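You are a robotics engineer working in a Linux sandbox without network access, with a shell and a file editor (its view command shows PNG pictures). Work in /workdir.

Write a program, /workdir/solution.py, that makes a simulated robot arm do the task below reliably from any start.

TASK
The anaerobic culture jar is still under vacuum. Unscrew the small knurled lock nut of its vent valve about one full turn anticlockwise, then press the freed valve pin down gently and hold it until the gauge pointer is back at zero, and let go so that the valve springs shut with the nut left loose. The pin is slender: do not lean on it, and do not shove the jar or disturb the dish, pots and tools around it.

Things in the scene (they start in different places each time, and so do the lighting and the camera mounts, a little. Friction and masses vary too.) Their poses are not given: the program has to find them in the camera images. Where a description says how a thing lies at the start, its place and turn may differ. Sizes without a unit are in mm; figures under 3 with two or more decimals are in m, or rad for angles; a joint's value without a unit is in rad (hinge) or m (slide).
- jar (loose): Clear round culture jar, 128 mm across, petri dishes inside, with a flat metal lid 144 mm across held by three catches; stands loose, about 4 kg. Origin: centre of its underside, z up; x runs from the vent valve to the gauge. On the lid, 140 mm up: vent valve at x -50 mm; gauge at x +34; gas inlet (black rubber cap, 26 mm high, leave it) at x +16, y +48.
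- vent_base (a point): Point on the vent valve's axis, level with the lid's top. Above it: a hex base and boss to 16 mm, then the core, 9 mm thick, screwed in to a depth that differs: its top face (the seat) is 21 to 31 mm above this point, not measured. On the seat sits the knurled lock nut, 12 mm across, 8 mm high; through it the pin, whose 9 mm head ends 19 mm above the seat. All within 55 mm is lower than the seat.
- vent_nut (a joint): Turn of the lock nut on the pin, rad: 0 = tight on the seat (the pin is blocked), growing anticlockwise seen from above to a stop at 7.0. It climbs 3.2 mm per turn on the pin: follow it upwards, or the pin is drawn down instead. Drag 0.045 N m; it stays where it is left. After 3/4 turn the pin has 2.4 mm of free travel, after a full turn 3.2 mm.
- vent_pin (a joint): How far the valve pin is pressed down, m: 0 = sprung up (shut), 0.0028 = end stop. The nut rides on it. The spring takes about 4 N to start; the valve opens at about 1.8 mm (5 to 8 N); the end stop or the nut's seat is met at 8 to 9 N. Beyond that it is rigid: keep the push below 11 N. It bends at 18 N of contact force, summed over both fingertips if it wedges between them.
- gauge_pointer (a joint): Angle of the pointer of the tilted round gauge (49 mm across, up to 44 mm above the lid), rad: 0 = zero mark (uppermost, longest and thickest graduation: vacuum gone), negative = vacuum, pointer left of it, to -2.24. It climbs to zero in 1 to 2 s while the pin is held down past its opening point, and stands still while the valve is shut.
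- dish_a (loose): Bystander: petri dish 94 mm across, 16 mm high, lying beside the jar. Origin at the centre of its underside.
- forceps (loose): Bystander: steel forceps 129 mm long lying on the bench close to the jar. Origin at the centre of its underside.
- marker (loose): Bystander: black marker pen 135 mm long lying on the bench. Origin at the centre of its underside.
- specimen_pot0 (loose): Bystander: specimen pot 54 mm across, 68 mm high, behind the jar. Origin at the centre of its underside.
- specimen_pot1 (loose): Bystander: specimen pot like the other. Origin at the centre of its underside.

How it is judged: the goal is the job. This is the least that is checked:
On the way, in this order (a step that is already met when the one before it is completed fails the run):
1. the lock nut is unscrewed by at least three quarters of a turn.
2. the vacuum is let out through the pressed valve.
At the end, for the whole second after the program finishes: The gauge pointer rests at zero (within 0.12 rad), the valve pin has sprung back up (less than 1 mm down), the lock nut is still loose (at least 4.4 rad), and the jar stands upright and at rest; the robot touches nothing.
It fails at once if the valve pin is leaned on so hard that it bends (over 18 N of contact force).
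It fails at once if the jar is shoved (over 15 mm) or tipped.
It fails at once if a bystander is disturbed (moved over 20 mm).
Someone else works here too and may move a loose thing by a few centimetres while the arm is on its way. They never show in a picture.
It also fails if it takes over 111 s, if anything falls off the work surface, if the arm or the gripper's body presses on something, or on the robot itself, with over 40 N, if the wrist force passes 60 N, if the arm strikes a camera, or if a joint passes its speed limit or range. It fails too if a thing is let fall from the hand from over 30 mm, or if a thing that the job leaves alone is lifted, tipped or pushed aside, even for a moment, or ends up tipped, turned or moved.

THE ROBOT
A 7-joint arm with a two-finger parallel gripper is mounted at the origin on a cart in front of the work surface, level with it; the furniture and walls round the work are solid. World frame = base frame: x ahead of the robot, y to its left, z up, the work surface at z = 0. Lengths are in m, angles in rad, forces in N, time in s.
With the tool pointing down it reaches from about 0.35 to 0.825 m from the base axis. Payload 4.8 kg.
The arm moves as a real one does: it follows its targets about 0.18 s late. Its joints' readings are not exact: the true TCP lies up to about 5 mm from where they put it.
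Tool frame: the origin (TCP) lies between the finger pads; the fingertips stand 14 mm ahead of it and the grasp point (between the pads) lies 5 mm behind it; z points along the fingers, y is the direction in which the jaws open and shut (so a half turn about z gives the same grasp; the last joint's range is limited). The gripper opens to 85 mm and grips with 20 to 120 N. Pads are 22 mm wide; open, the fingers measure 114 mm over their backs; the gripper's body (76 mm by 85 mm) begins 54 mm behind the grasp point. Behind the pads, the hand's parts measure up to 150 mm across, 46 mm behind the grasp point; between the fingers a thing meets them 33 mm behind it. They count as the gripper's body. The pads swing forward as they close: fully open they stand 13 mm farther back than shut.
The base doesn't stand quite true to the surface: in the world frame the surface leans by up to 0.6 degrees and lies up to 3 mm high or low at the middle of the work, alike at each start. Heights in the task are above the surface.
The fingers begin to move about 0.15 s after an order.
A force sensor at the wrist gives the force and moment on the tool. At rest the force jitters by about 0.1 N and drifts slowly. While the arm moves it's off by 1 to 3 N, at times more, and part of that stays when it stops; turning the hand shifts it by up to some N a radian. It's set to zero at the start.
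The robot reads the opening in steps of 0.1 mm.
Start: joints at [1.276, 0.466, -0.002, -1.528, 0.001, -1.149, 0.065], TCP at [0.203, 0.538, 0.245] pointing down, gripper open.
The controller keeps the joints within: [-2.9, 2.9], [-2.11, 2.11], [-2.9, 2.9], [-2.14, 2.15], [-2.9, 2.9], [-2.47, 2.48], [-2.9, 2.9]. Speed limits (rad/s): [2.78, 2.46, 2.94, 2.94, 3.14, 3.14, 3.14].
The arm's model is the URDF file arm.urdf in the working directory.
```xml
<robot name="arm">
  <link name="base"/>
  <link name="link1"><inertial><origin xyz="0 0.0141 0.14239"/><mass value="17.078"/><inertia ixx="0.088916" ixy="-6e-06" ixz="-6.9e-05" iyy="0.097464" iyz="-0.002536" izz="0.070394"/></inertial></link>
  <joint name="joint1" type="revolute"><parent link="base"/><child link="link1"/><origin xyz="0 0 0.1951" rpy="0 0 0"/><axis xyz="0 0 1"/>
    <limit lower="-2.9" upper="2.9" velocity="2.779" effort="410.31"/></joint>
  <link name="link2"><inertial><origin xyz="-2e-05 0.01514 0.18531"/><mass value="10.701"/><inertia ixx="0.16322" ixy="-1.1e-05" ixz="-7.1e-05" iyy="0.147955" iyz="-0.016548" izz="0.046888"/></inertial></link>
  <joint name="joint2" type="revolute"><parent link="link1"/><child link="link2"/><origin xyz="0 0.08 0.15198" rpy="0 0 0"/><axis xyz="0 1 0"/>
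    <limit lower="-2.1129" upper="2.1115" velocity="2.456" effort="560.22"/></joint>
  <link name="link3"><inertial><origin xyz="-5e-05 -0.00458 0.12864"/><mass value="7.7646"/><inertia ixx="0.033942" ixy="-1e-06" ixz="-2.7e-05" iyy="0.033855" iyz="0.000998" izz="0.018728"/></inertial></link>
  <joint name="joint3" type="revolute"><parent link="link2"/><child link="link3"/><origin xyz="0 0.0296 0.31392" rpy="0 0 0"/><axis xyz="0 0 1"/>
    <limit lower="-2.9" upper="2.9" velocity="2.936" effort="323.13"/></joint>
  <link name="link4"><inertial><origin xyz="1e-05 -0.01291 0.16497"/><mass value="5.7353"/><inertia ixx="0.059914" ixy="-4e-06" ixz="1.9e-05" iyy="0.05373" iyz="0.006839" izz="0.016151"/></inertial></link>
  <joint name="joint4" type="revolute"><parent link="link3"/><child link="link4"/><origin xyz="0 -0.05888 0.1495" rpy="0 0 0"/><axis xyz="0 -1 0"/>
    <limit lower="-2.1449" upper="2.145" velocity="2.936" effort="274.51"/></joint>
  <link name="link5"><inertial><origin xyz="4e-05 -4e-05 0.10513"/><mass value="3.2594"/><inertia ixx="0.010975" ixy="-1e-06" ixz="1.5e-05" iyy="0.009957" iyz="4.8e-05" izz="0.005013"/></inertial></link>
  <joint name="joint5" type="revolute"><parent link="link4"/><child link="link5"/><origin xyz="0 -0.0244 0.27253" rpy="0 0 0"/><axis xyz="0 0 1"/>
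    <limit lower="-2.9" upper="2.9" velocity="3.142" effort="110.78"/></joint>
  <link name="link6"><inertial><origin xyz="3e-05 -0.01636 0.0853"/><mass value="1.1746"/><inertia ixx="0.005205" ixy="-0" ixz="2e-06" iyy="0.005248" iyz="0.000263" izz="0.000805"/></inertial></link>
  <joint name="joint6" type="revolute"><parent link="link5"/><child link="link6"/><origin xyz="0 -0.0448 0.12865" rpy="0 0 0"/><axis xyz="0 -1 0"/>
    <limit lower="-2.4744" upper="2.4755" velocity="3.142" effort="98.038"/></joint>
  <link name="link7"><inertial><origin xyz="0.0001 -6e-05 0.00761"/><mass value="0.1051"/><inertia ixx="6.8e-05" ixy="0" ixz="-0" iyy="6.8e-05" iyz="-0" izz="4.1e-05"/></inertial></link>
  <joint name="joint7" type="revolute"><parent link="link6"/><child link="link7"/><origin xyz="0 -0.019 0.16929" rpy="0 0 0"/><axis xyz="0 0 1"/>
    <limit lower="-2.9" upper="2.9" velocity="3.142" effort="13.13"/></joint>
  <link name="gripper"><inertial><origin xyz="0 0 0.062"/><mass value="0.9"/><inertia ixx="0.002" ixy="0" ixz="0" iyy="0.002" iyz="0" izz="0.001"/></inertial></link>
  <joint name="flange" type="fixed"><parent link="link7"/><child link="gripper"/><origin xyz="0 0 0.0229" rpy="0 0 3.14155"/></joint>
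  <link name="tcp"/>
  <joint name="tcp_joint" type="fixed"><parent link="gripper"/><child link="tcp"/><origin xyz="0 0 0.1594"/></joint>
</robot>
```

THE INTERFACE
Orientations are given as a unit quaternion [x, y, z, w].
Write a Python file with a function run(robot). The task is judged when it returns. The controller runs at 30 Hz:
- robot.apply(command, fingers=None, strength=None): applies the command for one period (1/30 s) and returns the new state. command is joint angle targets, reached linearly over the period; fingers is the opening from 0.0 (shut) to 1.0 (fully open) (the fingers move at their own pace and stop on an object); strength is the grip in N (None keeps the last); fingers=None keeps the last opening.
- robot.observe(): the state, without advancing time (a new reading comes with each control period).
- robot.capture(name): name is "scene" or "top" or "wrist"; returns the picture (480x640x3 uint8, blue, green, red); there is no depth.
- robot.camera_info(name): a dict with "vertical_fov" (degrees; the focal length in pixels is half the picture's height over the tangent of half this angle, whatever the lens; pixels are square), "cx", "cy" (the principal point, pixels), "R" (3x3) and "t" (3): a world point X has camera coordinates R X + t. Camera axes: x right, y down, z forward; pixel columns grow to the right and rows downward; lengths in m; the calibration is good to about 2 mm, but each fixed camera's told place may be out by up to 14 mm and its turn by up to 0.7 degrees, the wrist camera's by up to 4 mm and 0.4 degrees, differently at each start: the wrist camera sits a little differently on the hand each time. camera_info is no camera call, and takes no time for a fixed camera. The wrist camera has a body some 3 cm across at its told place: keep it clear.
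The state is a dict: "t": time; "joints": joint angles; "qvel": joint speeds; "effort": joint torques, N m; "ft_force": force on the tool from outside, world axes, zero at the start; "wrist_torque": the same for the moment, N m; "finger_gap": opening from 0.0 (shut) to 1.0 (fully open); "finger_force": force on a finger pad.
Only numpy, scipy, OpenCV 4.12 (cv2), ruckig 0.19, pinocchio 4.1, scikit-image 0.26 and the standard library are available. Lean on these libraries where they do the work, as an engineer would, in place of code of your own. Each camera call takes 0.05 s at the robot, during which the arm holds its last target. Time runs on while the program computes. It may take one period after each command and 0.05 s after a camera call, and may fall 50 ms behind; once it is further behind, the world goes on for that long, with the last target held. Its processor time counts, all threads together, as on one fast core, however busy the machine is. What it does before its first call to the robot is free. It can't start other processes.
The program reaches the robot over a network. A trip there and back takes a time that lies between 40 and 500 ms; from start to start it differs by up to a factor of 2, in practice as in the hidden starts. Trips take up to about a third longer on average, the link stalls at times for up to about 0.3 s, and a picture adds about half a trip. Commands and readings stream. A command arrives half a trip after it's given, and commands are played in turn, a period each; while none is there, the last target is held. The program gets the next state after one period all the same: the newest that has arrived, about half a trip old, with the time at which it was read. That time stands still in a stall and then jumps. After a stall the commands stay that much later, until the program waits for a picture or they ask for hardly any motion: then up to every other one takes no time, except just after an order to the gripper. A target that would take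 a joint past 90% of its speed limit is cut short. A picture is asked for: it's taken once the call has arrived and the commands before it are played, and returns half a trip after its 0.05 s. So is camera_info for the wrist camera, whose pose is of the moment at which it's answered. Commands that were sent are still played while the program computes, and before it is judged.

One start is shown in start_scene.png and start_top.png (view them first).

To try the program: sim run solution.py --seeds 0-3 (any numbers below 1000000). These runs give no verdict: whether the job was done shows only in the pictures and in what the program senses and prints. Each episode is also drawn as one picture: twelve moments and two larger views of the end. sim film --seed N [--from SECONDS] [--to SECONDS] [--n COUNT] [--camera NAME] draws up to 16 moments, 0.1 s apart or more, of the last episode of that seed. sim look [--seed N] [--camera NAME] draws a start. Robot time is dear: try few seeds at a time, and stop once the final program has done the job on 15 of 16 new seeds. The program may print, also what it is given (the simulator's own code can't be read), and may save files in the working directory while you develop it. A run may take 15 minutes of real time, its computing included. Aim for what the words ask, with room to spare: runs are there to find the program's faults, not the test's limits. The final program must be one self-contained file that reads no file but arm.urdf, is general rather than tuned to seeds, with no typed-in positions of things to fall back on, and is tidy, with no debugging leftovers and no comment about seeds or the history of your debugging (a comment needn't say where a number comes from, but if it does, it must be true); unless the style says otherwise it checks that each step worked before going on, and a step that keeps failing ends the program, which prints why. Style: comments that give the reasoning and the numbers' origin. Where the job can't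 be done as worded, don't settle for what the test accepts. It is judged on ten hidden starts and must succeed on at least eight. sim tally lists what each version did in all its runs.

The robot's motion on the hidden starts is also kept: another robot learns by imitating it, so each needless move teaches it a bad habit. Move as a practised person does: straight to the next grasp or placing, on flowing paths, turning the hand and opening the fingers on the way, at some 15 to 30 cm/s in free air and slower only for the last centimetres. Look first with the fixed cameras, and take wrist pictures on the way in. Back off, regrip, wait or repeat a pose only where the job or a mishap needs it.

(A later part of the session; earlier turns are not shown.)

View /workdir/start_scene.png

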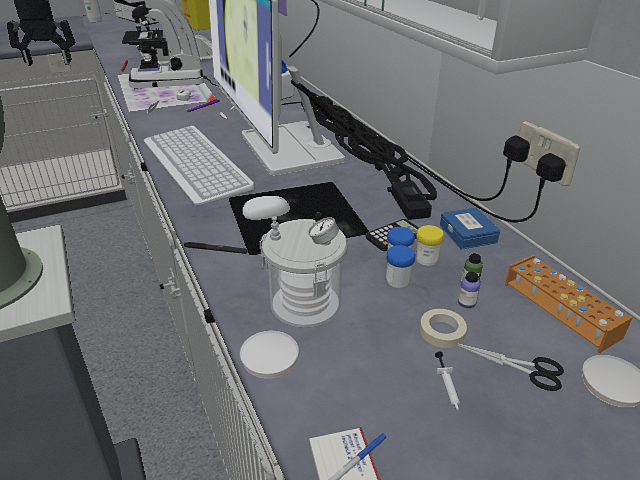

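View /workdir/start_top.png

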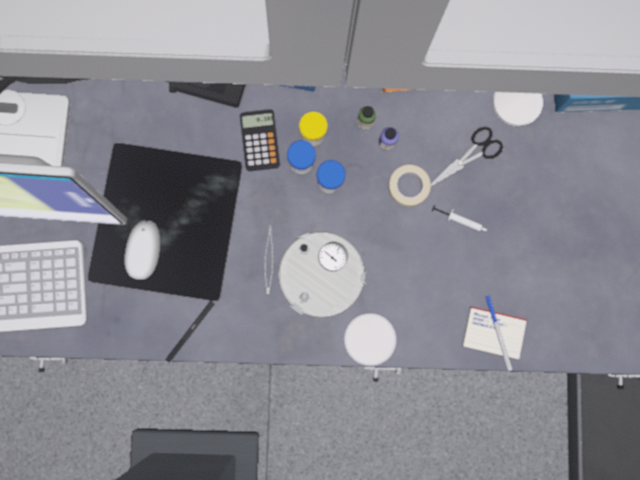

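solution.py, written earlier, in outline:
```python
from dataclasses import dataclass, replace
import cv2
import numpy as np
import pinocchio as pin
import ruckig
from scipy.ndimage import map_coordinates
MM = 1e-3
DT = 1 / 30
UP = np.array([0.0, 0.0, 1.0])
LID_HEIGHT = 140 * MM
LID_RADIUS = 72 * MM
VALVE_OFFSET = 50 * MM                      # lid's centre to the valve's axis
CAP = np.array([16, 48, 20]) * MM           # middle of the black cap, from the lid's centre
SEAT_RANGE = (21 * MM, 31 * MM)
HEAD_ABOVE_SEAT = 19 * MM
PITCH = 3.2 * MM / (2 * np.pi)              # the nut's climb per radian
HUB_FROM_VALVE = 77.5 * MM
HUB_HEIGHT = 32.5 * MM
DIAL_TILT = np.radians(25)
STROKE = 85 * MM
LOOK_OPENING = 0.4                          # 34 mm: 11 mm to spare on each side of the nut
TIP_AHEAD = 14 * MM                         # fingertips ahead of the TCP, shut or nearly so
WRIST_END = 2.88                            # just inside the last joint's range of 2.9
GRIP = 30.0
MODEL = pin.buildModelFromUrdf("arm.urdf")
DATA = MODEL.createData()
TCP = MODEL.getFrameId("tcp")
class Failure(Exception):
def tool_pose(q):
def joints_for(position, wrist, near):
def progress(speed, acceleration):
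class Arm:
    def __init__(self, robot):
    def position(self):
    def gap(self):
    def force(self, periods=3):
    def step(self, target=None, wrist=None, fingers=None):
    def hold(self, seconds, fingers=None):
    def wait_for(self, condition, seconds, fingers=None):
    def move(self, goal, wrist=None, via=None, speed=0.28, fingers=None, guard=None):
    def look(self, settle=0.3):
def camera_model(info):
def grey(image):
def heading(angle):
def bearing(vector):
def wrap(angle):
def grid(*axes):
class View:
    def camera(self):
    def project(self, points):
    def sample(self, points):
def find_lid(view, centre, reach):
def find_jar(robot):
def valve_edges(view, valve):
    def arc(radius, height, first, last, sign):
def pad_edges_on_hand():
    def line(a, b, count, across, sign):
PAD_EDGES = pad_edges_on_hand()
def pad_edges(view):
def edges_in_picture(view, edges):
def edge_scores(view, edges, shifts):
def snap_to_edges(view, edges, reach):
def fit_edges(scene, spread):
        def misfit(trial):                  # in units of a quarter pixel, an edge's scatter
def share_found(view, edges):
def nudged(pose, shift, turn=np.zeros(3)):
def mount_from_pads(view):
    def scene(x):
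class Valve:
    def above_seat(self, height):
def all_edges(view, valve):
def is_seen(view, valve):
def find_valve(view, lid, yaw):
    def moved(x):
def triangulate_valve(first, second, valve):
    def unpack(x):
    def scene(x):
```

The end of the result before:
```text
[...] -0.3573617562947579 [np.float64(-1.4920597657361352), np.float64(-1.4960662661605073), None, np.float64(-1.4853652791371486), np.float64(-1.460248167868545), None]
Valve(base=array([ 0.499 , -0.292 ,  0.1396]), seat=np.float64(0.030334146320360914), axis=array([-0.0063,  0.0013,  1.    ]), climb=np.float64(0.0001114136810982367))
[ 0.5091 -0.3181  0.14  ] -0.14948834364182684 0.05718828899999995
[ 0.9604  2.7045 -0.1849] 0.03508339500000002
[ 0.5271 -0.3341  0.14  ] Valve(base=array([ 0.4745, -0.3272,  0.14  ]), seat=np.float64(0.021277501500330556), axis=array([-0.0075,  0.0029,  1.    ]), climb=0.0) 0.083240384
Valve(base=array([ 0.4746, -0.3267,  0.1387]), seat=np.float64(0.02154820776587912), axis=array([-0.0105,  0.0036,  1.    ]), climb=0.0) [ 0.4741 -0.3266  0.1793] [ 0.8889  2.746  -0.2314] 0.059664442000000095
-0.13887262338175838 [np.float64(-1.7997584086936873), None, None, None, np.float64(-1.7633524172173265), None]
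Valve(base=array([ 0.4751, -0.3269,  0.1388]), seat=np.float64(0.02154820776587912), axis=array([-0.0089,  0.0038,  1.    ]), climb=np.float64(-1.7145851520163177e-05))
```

```bash
cd /workdir; cat > dev/go.sh <<'E'
cat solution.py dev/wrap.py > dev/run.py; sim run dev/run.py --seeds $1
E
cat > dev/plot.py <<'E'
import sys; sys.path.insert(0,'.')
from solution import *
import glob,pickle
np.set_printoptions(precision=2,suppress=True,linewidth=160)
f=sorted(glob.glob('dev/log/*.pkl'))[int(sys.argv[1])]; log,pics,info=pickle.load(open(f,'rb')); n=int(sys.argv[2])
for i,(q,fi,s,w) in enumerate(log):
    if w in sys.argv[3:] and i%n==0:
        c=tool_pose(q)[:3,3]*1e3; m=tool_pose(s['joints'])[:3,3]*1e3
        print(w[:5],'%.2f'%s['t'],'q7 %.2f %.2f'%(q[6],s['joints'][6]),'c',c,'m-c',m-c,'F',np.mean([l[2]['ft_force'] for l in log[i:i+n]],0).round(1),'Tz %.3f'%s['wrist_torque'][2],'g %.1f %.0f'%(s['finger_gap']*85,s['finger_force']))
I=[p[1] for p in pics if p[0]=='wrist']; I+=[I[0]*0]*(len(I)%2)
cv2.imwrite('dev/m.png',np.vstack([np.hstack(I[i:i+2]) for i in range(0,len(I),2)]))
E
sh dev/go.sh 3; python3 dev/plot.py -1 4 grip_nut turn_nut run press
```

View /workdir/dev/m.png

```text
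seed 3: ran (10.45 s)
  peaks (forces smoothed over 0.04 s; joint_speed as a share of its limit): {'wrist_N': 9.91, 'joint_speed': 0.63}
  printed:
    Valve(base=array([ 0.5027, -0.3397,  0.1375]), seat=np.float64(0.02489547129290666), axis=array([-0.0078,  0.0045,  1.    ]), climb=0.0) -0.1930239243727449
    gap 0.009630679156908665 29.280843436717987 [-4.7075  1.5651  3.654 ]
    Stopped: the fingers closed to 9.6 mm, not on the 12 mm nut
    dev/log/1799215018082.pkl
seed 3 drawn, picture: /workdir/pics/film_4_3.png
1 run
grip_ 7.96 q7 2.88 2.88 c [ 502.43 -339.54  174.39] m-c [-0.45  0.43  3.78] F [-1.1 -0.2 -0. ] Tz 0.004 g 33.9 0
grip_ 8.09 q7 2.88 2.88 c [ 502.43 -339.54  174.39] m-c [-0.72  0.6  -0.92] F [-0.8 -0.4 -0.2] Tz 0.009 g 33.9 0
grip_ 8.22 q7 2.88 2.88 c [ 502.43 -339.54  174.39] m-c [-0.2   0.3  -1.08] F [-0.9 -0.1 -0.3] Tz 0.013 g 20.8 0
grip_ 8.36 q7 2.88 2.88 c [ 502.43 -339.54  174.39] m-c [-0.08  0.23 -1.07] F [-0.9 -0.3 -0.3] Tz 0.009 g 18.0 0
grip_ 8.49 q7 2.88 2.88 c [ 502.43 -339.54  174.39] m-c [-0.07  0.22 -1.07] F [-0.8 -0.2 -0.3] Tz 0.012 g 18.0 0
grip_ 8.62 q7 2.88 2.88 c [ 502.43 -339.54  174.39] m-c [-0.06  0.22 -1.08] F [-3.8 -4.1  1.2] Tz -0.005 g 18.0 0
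grip_ 8.75 q7 2.88 2.88 c [ 502.43 -339.54  174.39] m-c [-0.15  0.19 -1.06] F [-5.5  1.5  3.7] Tz -0.021 g 9.6 29
grip_ 8.89 q7 2.88 2.88 c [ 502.43 -339.54  174.39] m-c [-0.13  0.23 -1.06] F [-5.5  1.3  3.5] Tz -0.031 g 9.6 29
grip_ 9.03 q7 2.88 2.88 c [ 502.43 -339.54  174.39] m-c [-0.11  0.23 -0.99] F [-5.8  1.6  3.2] Tz -0.033 g 9.6 29
```

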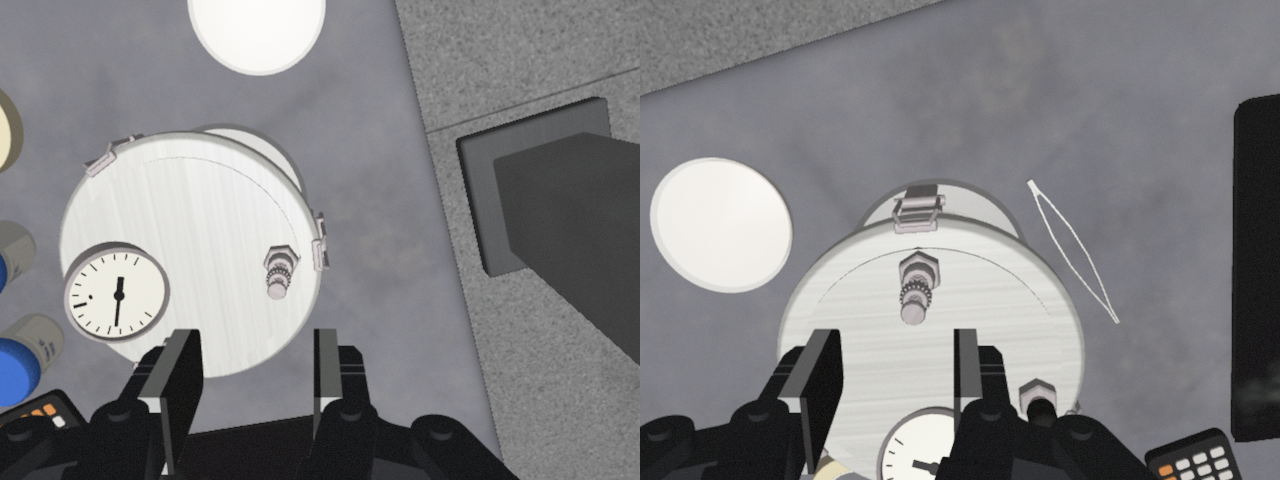

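```bash
cd /workdir; python3 -c "
import cv2
im=cv2.imread('pics/film_4_3.png'); print(im.shape)
cv2.imwrite('dev/m.png',cv2.resize(im[920:1125,130:360],None,fx=5,fy=5,interpolation=cv2.INTER_CUBIC))"; python3 dev/plot.py -1 1 grip_nut move | tail -75 | cut -c1-150; python3 -c "
import cv2
im=cv2.imread('pics/film_4_3.png')
cv2.imwrite('dev/m.png',cv2.resize(im[920:1125,130:360],None,fx=5,fy=5,interpolation=cv2.INTER_CUBIC))"
```

View /workdir/dev/m.png

```text
(1125, 1200, 3)
move 5.99 q7 2.65 2.05 c [ 503.13 -342.27  226.34] m-c [-1.   -8.79 26.27] F [-2.1  0.1 -0. ] Tz 0.000 g 33.9 0
move 6.03 q7 2.69 2.11 c [ 503.17 -342.16  224.64] m-c [-0.8  -8.28 25.54] F [-2.2 -1.2 -0.8] Tz -0.000 g 33.9 0
move 6.06 q7 2.74 2.18 c [ 503.19 -342.09  223.15] m-c [-0.64 -7.79 24.65] F [-2.3 -2.1  0.7] Tz 0.003 g 33.9 0
move 6.09 q7 2.77 2.24 c [ 503.21 -342.04  221.85] m-c [-0.51 -7.34 23.6 ] F [-1.1 -0.8 -0.1] Tz 0.000 g 33.9 0
move 6.11 q7 2.80 2.27 c [ 503.22 -342.    220.74] m-c [-0.44 -7.14 23.55] F [-0.2 -1.2  1.3] Tz 0.013 g 33.9 0
move 6.14 q7 2.83 2.33 c [ 503.23 -341.99  219.84] m-c [-0.29 -6.75 22.18] F [-1.2 -2.3  0. ] Tz 0.003 g 33.9 0
move 6.18 q7 2.85 2.41 c [ 503.23 -341.98  219.13] m-c [-0.12 -6.34 20.09] F [ 0.  -2.1  0.3] Tz 0.012 g 33.9 0
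move 6.21 q7 2.86 2.46 c [ 503.23 -341.97  218.63] m-c [-0.04 -6.11 18.94] F [-1.7 -1.4  1.1] Tz 0.009 g 33.9 0
move 6.24 q7 2.87 2.51 c [ 503.23 -341.97  218.3 ] m-c [ 0.03 -5.84 17.12] F [-2.7  0.7  0.3] Tz 0.005 g 33.9 0
move 6.28 q7 2.88 2.57 c [ 503.23 -341.97  218.11] m-c [ 0.06 -5.6  15.24] F [-1.2  1.2 -0.8] Tz 0.001 g 33.9 0
move 6.31 q7 2.88 2.62 c [ 503.23 -341.97  218.03] m-c [ 0.07 -5.39 13.37] F [-2.2  1.1 -0.8] Tz -0.000 g 33.9 0
move 6.34 q7 2.88 2.67 c [ 503.23 -341.97  218.  ] m-c [ 0.06 -5.23 11.59] F [-1.6  0.2 -0.9] Tz 0.011 g 33.9 0
move 6.38 q7 2.88 2.71 c [ 503.23 -341.97  218.  ] m-c [ 0.03 -5.1   9.94] F [-1.2  0.7 -1.6] Tz 0.007 g 33.9 0
move 6.97 q7 2.88 2.88 c [ 503.23 -341.97  217.98] m-c [ 0.09 -0.48  0.26] F [-0.9  0.1 -0.4] Tz 0.008 g 33.9 0
move 7.02 q7 2.88 2.88 c [ 503.22 -341.95  217.82] m-c [ 0.17 -0.31  0.33] F [-0.8 -0.3 -0. ] Tz 0.007 g 33.9 0
move 7.05 q7 2.88 2.88 c [ 503.21 -341.9   217.4 ] m-c [ 0.23 -0.26  0.69] F [-0.7 -0.1 -0. ] Tz 0.010 g 33.9 0
move 7.08 q7 2.88 2.88 c [ 503.18 -341.82  216.58] m-c [ 0.29 -0.27  1.46] F [-0.8 -0.3 -0.2] Tz -0.004 g 33.9 0
move 7.12 q7 2.88 2.88 c [ 503.13 -341.67  215.24] m-c [ 0.34 -0.34  2.74] F [-0.9 -0.3 -0.6] Tz 0.014 g 33.9 0
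move 7.15 q7 2.88 2.88 c [ 503.07 -341.48  213.37] m-c [ 0.39 -0.51  4.56] F [-0.6 -0.3 -0.4] Tz 0.004 g 33.9 0
move 7.17 q7 2.88 2.88 c [ 503.   -341.26  211.12] m-c [ 0.45 -0.7   6.79] F [-1.  -0.5 -0.3] Tz 0.005 g 33.9 0
move 7.21 q7 2.88 2.88 c [ 502.92 -341.04  208.61] m-c [ 0.51 -0.9   9.25] F [-0.9 -0.2 -0.2] Tz 0.003 g 33.9 0
move 7.24 q7 2.88 2.88 c [ 502.85 -340.81  205.97] m-c [ 0.58 -1.12 11.82] F [-0.6 -0.3 -0.2] Tz 0.007 g 33.9 0
move 7.28 q7 2.88 2.88 c [ 502.78 -340.61  203.31] m-c [ 0.71 -1.34 14.35] F [-0.7 -0.6  0.1] Tz 0.008 g 33.9 0
move 7.32 q7 2.88 2.88 c [ 502.72 -340.42  200.65] m-c [ 0.87 -1.55 16.82] F [-1.1 -0.3 -0.2] Tz 0.007 g 33.9 0
move 7.32 q7 2.88 2.88 c [ 502.67 -340.25  197.99] m-c [ 0.93 -1.72 19.48] F [-1.1 -0.3 -0.2] Tz 0.007 g 33.9 0
move 7.32 q7 2.88 2.88 c [ 502.62 -340.1   195.34] m-c [ 0.98 -1.87 22.13] F [-1.1 -0.3 -0.2] Tz 0.007 g 33.9 0
move 7.42 q7 2.88 2.88 c [ 502.57 -339.96  192.68] m-c [ 1.47 -2.02 22.92] F [-0.8  0.2  0.1] Tz 0.009 g 33.9 0
move 7.45 q7 2.88 2.88 c [ 502.53 -339.85  190.02] m-c [ 1.57 -2.06 24.61] F [-0.9  0.   0.5] Tz 0.008 g 33.9 0
move 7.49 q7 2.88 2.88 c [ 502.5  -339.75  187.36] m-c [ 1.57 -1.93 25.09] F [-0.1 -0.4  0.5] Tz 0.014 g 33.9 0
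move 7.53 q7 2.88 2.88 c [ 502.48 -339.67  184.71] m-c [ 1.33 -1.68 25.61] F [ 0.4 -0.4 -0.8] Tz 0.004 g 33.9 0
move 7.56 q7 2.88 2.88 c [ 502.46 -339.61  182.14] m-c [ 0.89 -1.32 25.96] F [-0.1 -0.7 -0.4] Tz -0.007 g 33.9 0
move 7.58 q7 2.88 2.88 c [ 502.44 -339.57  179.78] m-c [ 0.69 -1.18 27.2 ] F [-0.8 -0.  -0.5] Tz 0.005 g 33.9 0
move 7.59 q7 2.88 2.88 c [ 502.44 -339.55  177.76] m-c [ 0.55 -1.04 28.08] F [-1.1 -0.1 -0.2] Tz -0.008 g 33.9 0
move 7.65 q7 2.88 2.88 c [ 502.43 -339.54  176.22] m-c [ 0.43 -0.78 25.57] F [-1.4 -0.6  0.2] Tz 0.005 g 33.9 0
move 7.68 q7 2.88 2.88 c [ 502.43 -339.54  175.22] m-c [ 0.47 -0.7  24.13] F [-1.7 -0.6  0.2] Tz 0.003 g 33.9 0
move 7.72 q7 2.88 2.88 c [ 502.43 -339.54  174.68] m-c [ 0.5  -0.61 22.13] F [-1.  -1.1 -0. ] Tz 0.004 g 33.9 0
move 7.76 q7 2.88 2.88 c [ 502.43 -339.54  174.44] m-c [ 0.44 -0.45 19.05] F [-1.4 -0.4 -0. ] Tz 0.005 g 33.9 0
move 7.78 q7 2.88 2.88 c [ 502.43 -339.54  174.39] m-c [ 0.38 -0.34 17.07] F [-1.6 -1.3  0.2] Tz 0.014 g 33.9 0
move 7.83 q7 2.88 2.88 c [ 502.43 -339.54  174.39] m-c [ 0.23 -0.16 13.66] F [-1.2 -1.3  0.4] Tz 0.007 g 33.9 0
grip_ 7.86 q7 2.88 2.88 c [ 502.43 -339.54  174.39] m-c [ 0.09 -0.   10.96] F [-1.5 -1.2  0.1] Tz 0.010 g 33.9 0
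grip_ 7.88 q7 2.88 2.88 c [ 502.43 -339.54  174.39] m-c [-0.04  0.11  9.  ] F [-0.8 -0.8  1. ] Tz 0.004 g 33.9 0
grip_ 7.92 q7 2.88 2.88 c [ 502.43 -339.54  174.39] m-c [-0.26  0.29  5.94] F [-1.5 -0.3  0.5] Tz 0.003 g 33.9 0
grip_ 7.96 q7 2.88 2.88 c [ 502.43 -339.54  174.39] m-c [-0.45  0.43  3.78] F [-1.2 -0.2  0.2] Tz 0.004 g 33.9 0
grip_ 7.98 q7 2.88 2.88 c [ 502.43 -339.54  174.39] m-c [-0.58  0.52  2.4 ] F [-1.5 -0.3 -0.1] Tz -0.007 g 33.9 0
grip_ 8.03 q7 2.88 2.88 c [ 502.43 -339.54  174.39] m-c [-0.74  0.61  0.59] F [-1.4 -0.   0.2] Tz 0.006 g 33.9 0
grip_ 8.06 q7 2.88 2.88 c [ 502.43 -339.54  174.39] m-c [-0.77  0.64 -0.37] F [-0.5 -0.3 -0.4] Tz -0.008 g 33.9 0
grip_ 8.09 q7 2.88 2.88 c [ 502.43 -339.54  174.39] m-c [-0.72  0.6  -0.92] F [-0.7 -0.1 -0.1] Tz 0.009 g 33.9 0
grip_ 8.12 q7 2.88 2.88 c [ 502.43 -339.54  174.39] m-c [-0.57  0.51 -1.09] F [-0.7 -0.5 -0.1] Tz 0.019 g 33.9 0
grip_ 8.16 q7 2.88 2.88 c [ 502.43 -339.54  174.39] m-c [-0.38  0.41 -1.06] F [-0.9 -0.4 -0.3] Tz 0.019 g 30.4 0
grip_ 8.19 q7 2.88 2.88 c [ 502.43 -339.54  174.39] m-c [-0.27  0.34 -1.08] F [-0.9 -0.7 -0.4] Tz -0.001 g 25.7 0
grip_ 8.22 q7 2.88 2.88 c [ 502.43 -339.54  174.39] m-c [-0.2   0.3  -1.08] F [-1.  -0.2 -0.4] Tz 0.013 g 20.8 0
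grip_ 8.25 q7 2.88 2.88 c [ 502.43 -339.54  174.39] m-c [-0.16  0.28 -1.08] F [-0.9 -0.1 -0.4] Tz 0.006 g 18.4 0
grip_ 8.28 q7 2.88 2.88 c [ 502.43 -339.54  174.39] m-c [-0.13  0.25 -1.07] F [-0.8 -0.  -0.1] Tz 0.003 g 18.1 0
grip_ 8.31 q7 2.88 2.88 c [ 502.43 -339.54  174.39] m-c [-0.11  0.25 -1.07] F [-1.1 -0.2 -0.2] Tz 0.007 g 18.0 0
grip_ 8.36 q7 2.88 2.88 c [ 502.43 -339.54  174.39] m-c [-0.08  0.23 -1.07] F [-0.9 -0.3 -0.3] Tz 0.009 g 18.0 0
grip_ 8.38 q7 2.88 2.88 c [ 502.43 -339.54  174.39] m-c [-0.07  0.22 -1.07] F [-1.  -0.4 -0.1] Tz 0.005 g 18.0 0
grip_ 8.42 q7 2.88 2.88 c [ 502.43 -339.54  174.39] m-c [-0.07  0.22 -1.07] F [-0.9 -0.3 -0.4] Tz 0.011 g 18.0 0
grip_ 8.45 q7 2.88 2.88 c [ 502.43 -339.54  174.39] m-c [-0.07  0.22 -1.07] F [-0.9 -0.2 -0.3] Tz -0.004 g 18.0 0
grip_ 8.49 q7 2.88 2.88 c [ 502.43 -339.54  174.39] m-c [-0.07  0.22 -1.07] F [-0.9 -0.2 -0.4] Tz 0.012 g 18.0 0
grip_ 8.53 q7 2.88 2.88 c [ 502.43 -339.54  174.39] m-c [-0.06  0.22 -1.08] F [-0.7 -0.3 -0.2] Tz -0.005 g 18.0 0
grip_ 8.53 q7 2.88 2.88 c [ 502.43 -339.54  174.39] m-c [-0.06  0.22 -1.08] F [-0.7 -0.3 -0.2] Tz -0.005 g 18.0 0
grip_ 8.56 q7 2.88 2.88 c [ 502.43 -339.54  174.39] m-c [-0.06  0.22 -1.07] F [-0.7 -0.1 -0.4] Tz 0.005 g 18.0 0
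grip_ 8.62 q7 2.88 2.88 c [ 502.43 -339.54  174.39] m-c [-0.06  0.22 -1.08] F [-1.1 -0.  -0.4] Tz -0.005 g 18.0 0
grip_ 8.65 q7 2.88 2.88 c [ 502.43 -339.54  174.39] m-c [-0.07  0.22 -1.08] F [-0.9 -0.3 -0.1] Tz 0.010 g 16.6 0
grip_ 8.69 q7 2.88 2.88 c [ 502.43 -339.54  174.39] m-c [-0.2  -0.09 -0.99] F [ -7.3 -17.1   1.2] Tz 0.009 g 11.0 9
grip_ 8.72 q7 2.88 2.88 c [ 502.43 -339.54  174.39] m-c [-0.11  0.28 -1.1 ] F [-6.   1.2  4. ] Tz -0.032 g 9.6 29
grip_ 8.75 q7 2.88 2.88 c [ 502.43 -339.54  174.39] m-c [-0.15  0.19 -1.06] F [-5.   2.1  3.7] Tz -0.021 g 9.6 29
grip_ 8.79 q7 2.88 2.88 c [ 502.43 -339.54  174.39] m-c [-0.14  0.21 -1.06] F [-5.2  1.9  3.7] Tz -0.029 g 9.6 29
grip_ 8.82 q7 2.88 2.88 c [ 502.43 -339.54  174.39] m-c [-0.11  0.25 -1.07] F [-6.1  1.2  3.6] Tz -0.017 g 9.6 29
grip_ 8.86 q7 2.88 2.88 c [ 502.43 -339.54  174.39] m-c [-0.13  0.23 -1.07] F [-5.5  1.1  3.7] Tz -0.029 g 9.6 29
grip_ 8.89 q7 2.88 2.88 c [ 502.43 -339.54  174.39] m-c [-0.13  0.23 -1.06] F [-5.4  1.5  3.5] Tz -0.031 g 9.6 29
grip_ 8.93 q7 2.88 2.88 c [ 502.43 -339.54  174.39] m-c [-0.12  0.24 -1.06] F [-5.6  1.1  3.6] Tz -0.021 g 9.6 29
grip_ 8.96 q7 2.88 2.88 c [ 502.43 -339.54  174.39] m-c [-0.12  0.24 -1.06] F [-5.6  1.3  3.7] Tz -0.024 g 9.6 29
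grip_ 8.99 q7 2.88 2.88 c [ 502.43 -339.54  174.39] m-c [-0.12  0.24 -1.06] F [-5.5  1.4  3.4] Tz -0.037 g 9.6 29
grip_ 9.03 q7 2.88 2.88 c [ 502.43 -339.54  174.39] m-c [-0.11  0.23 -0.99] F [-5.8  1.6  3.2] Tz -0.033 g 9.6 29
```

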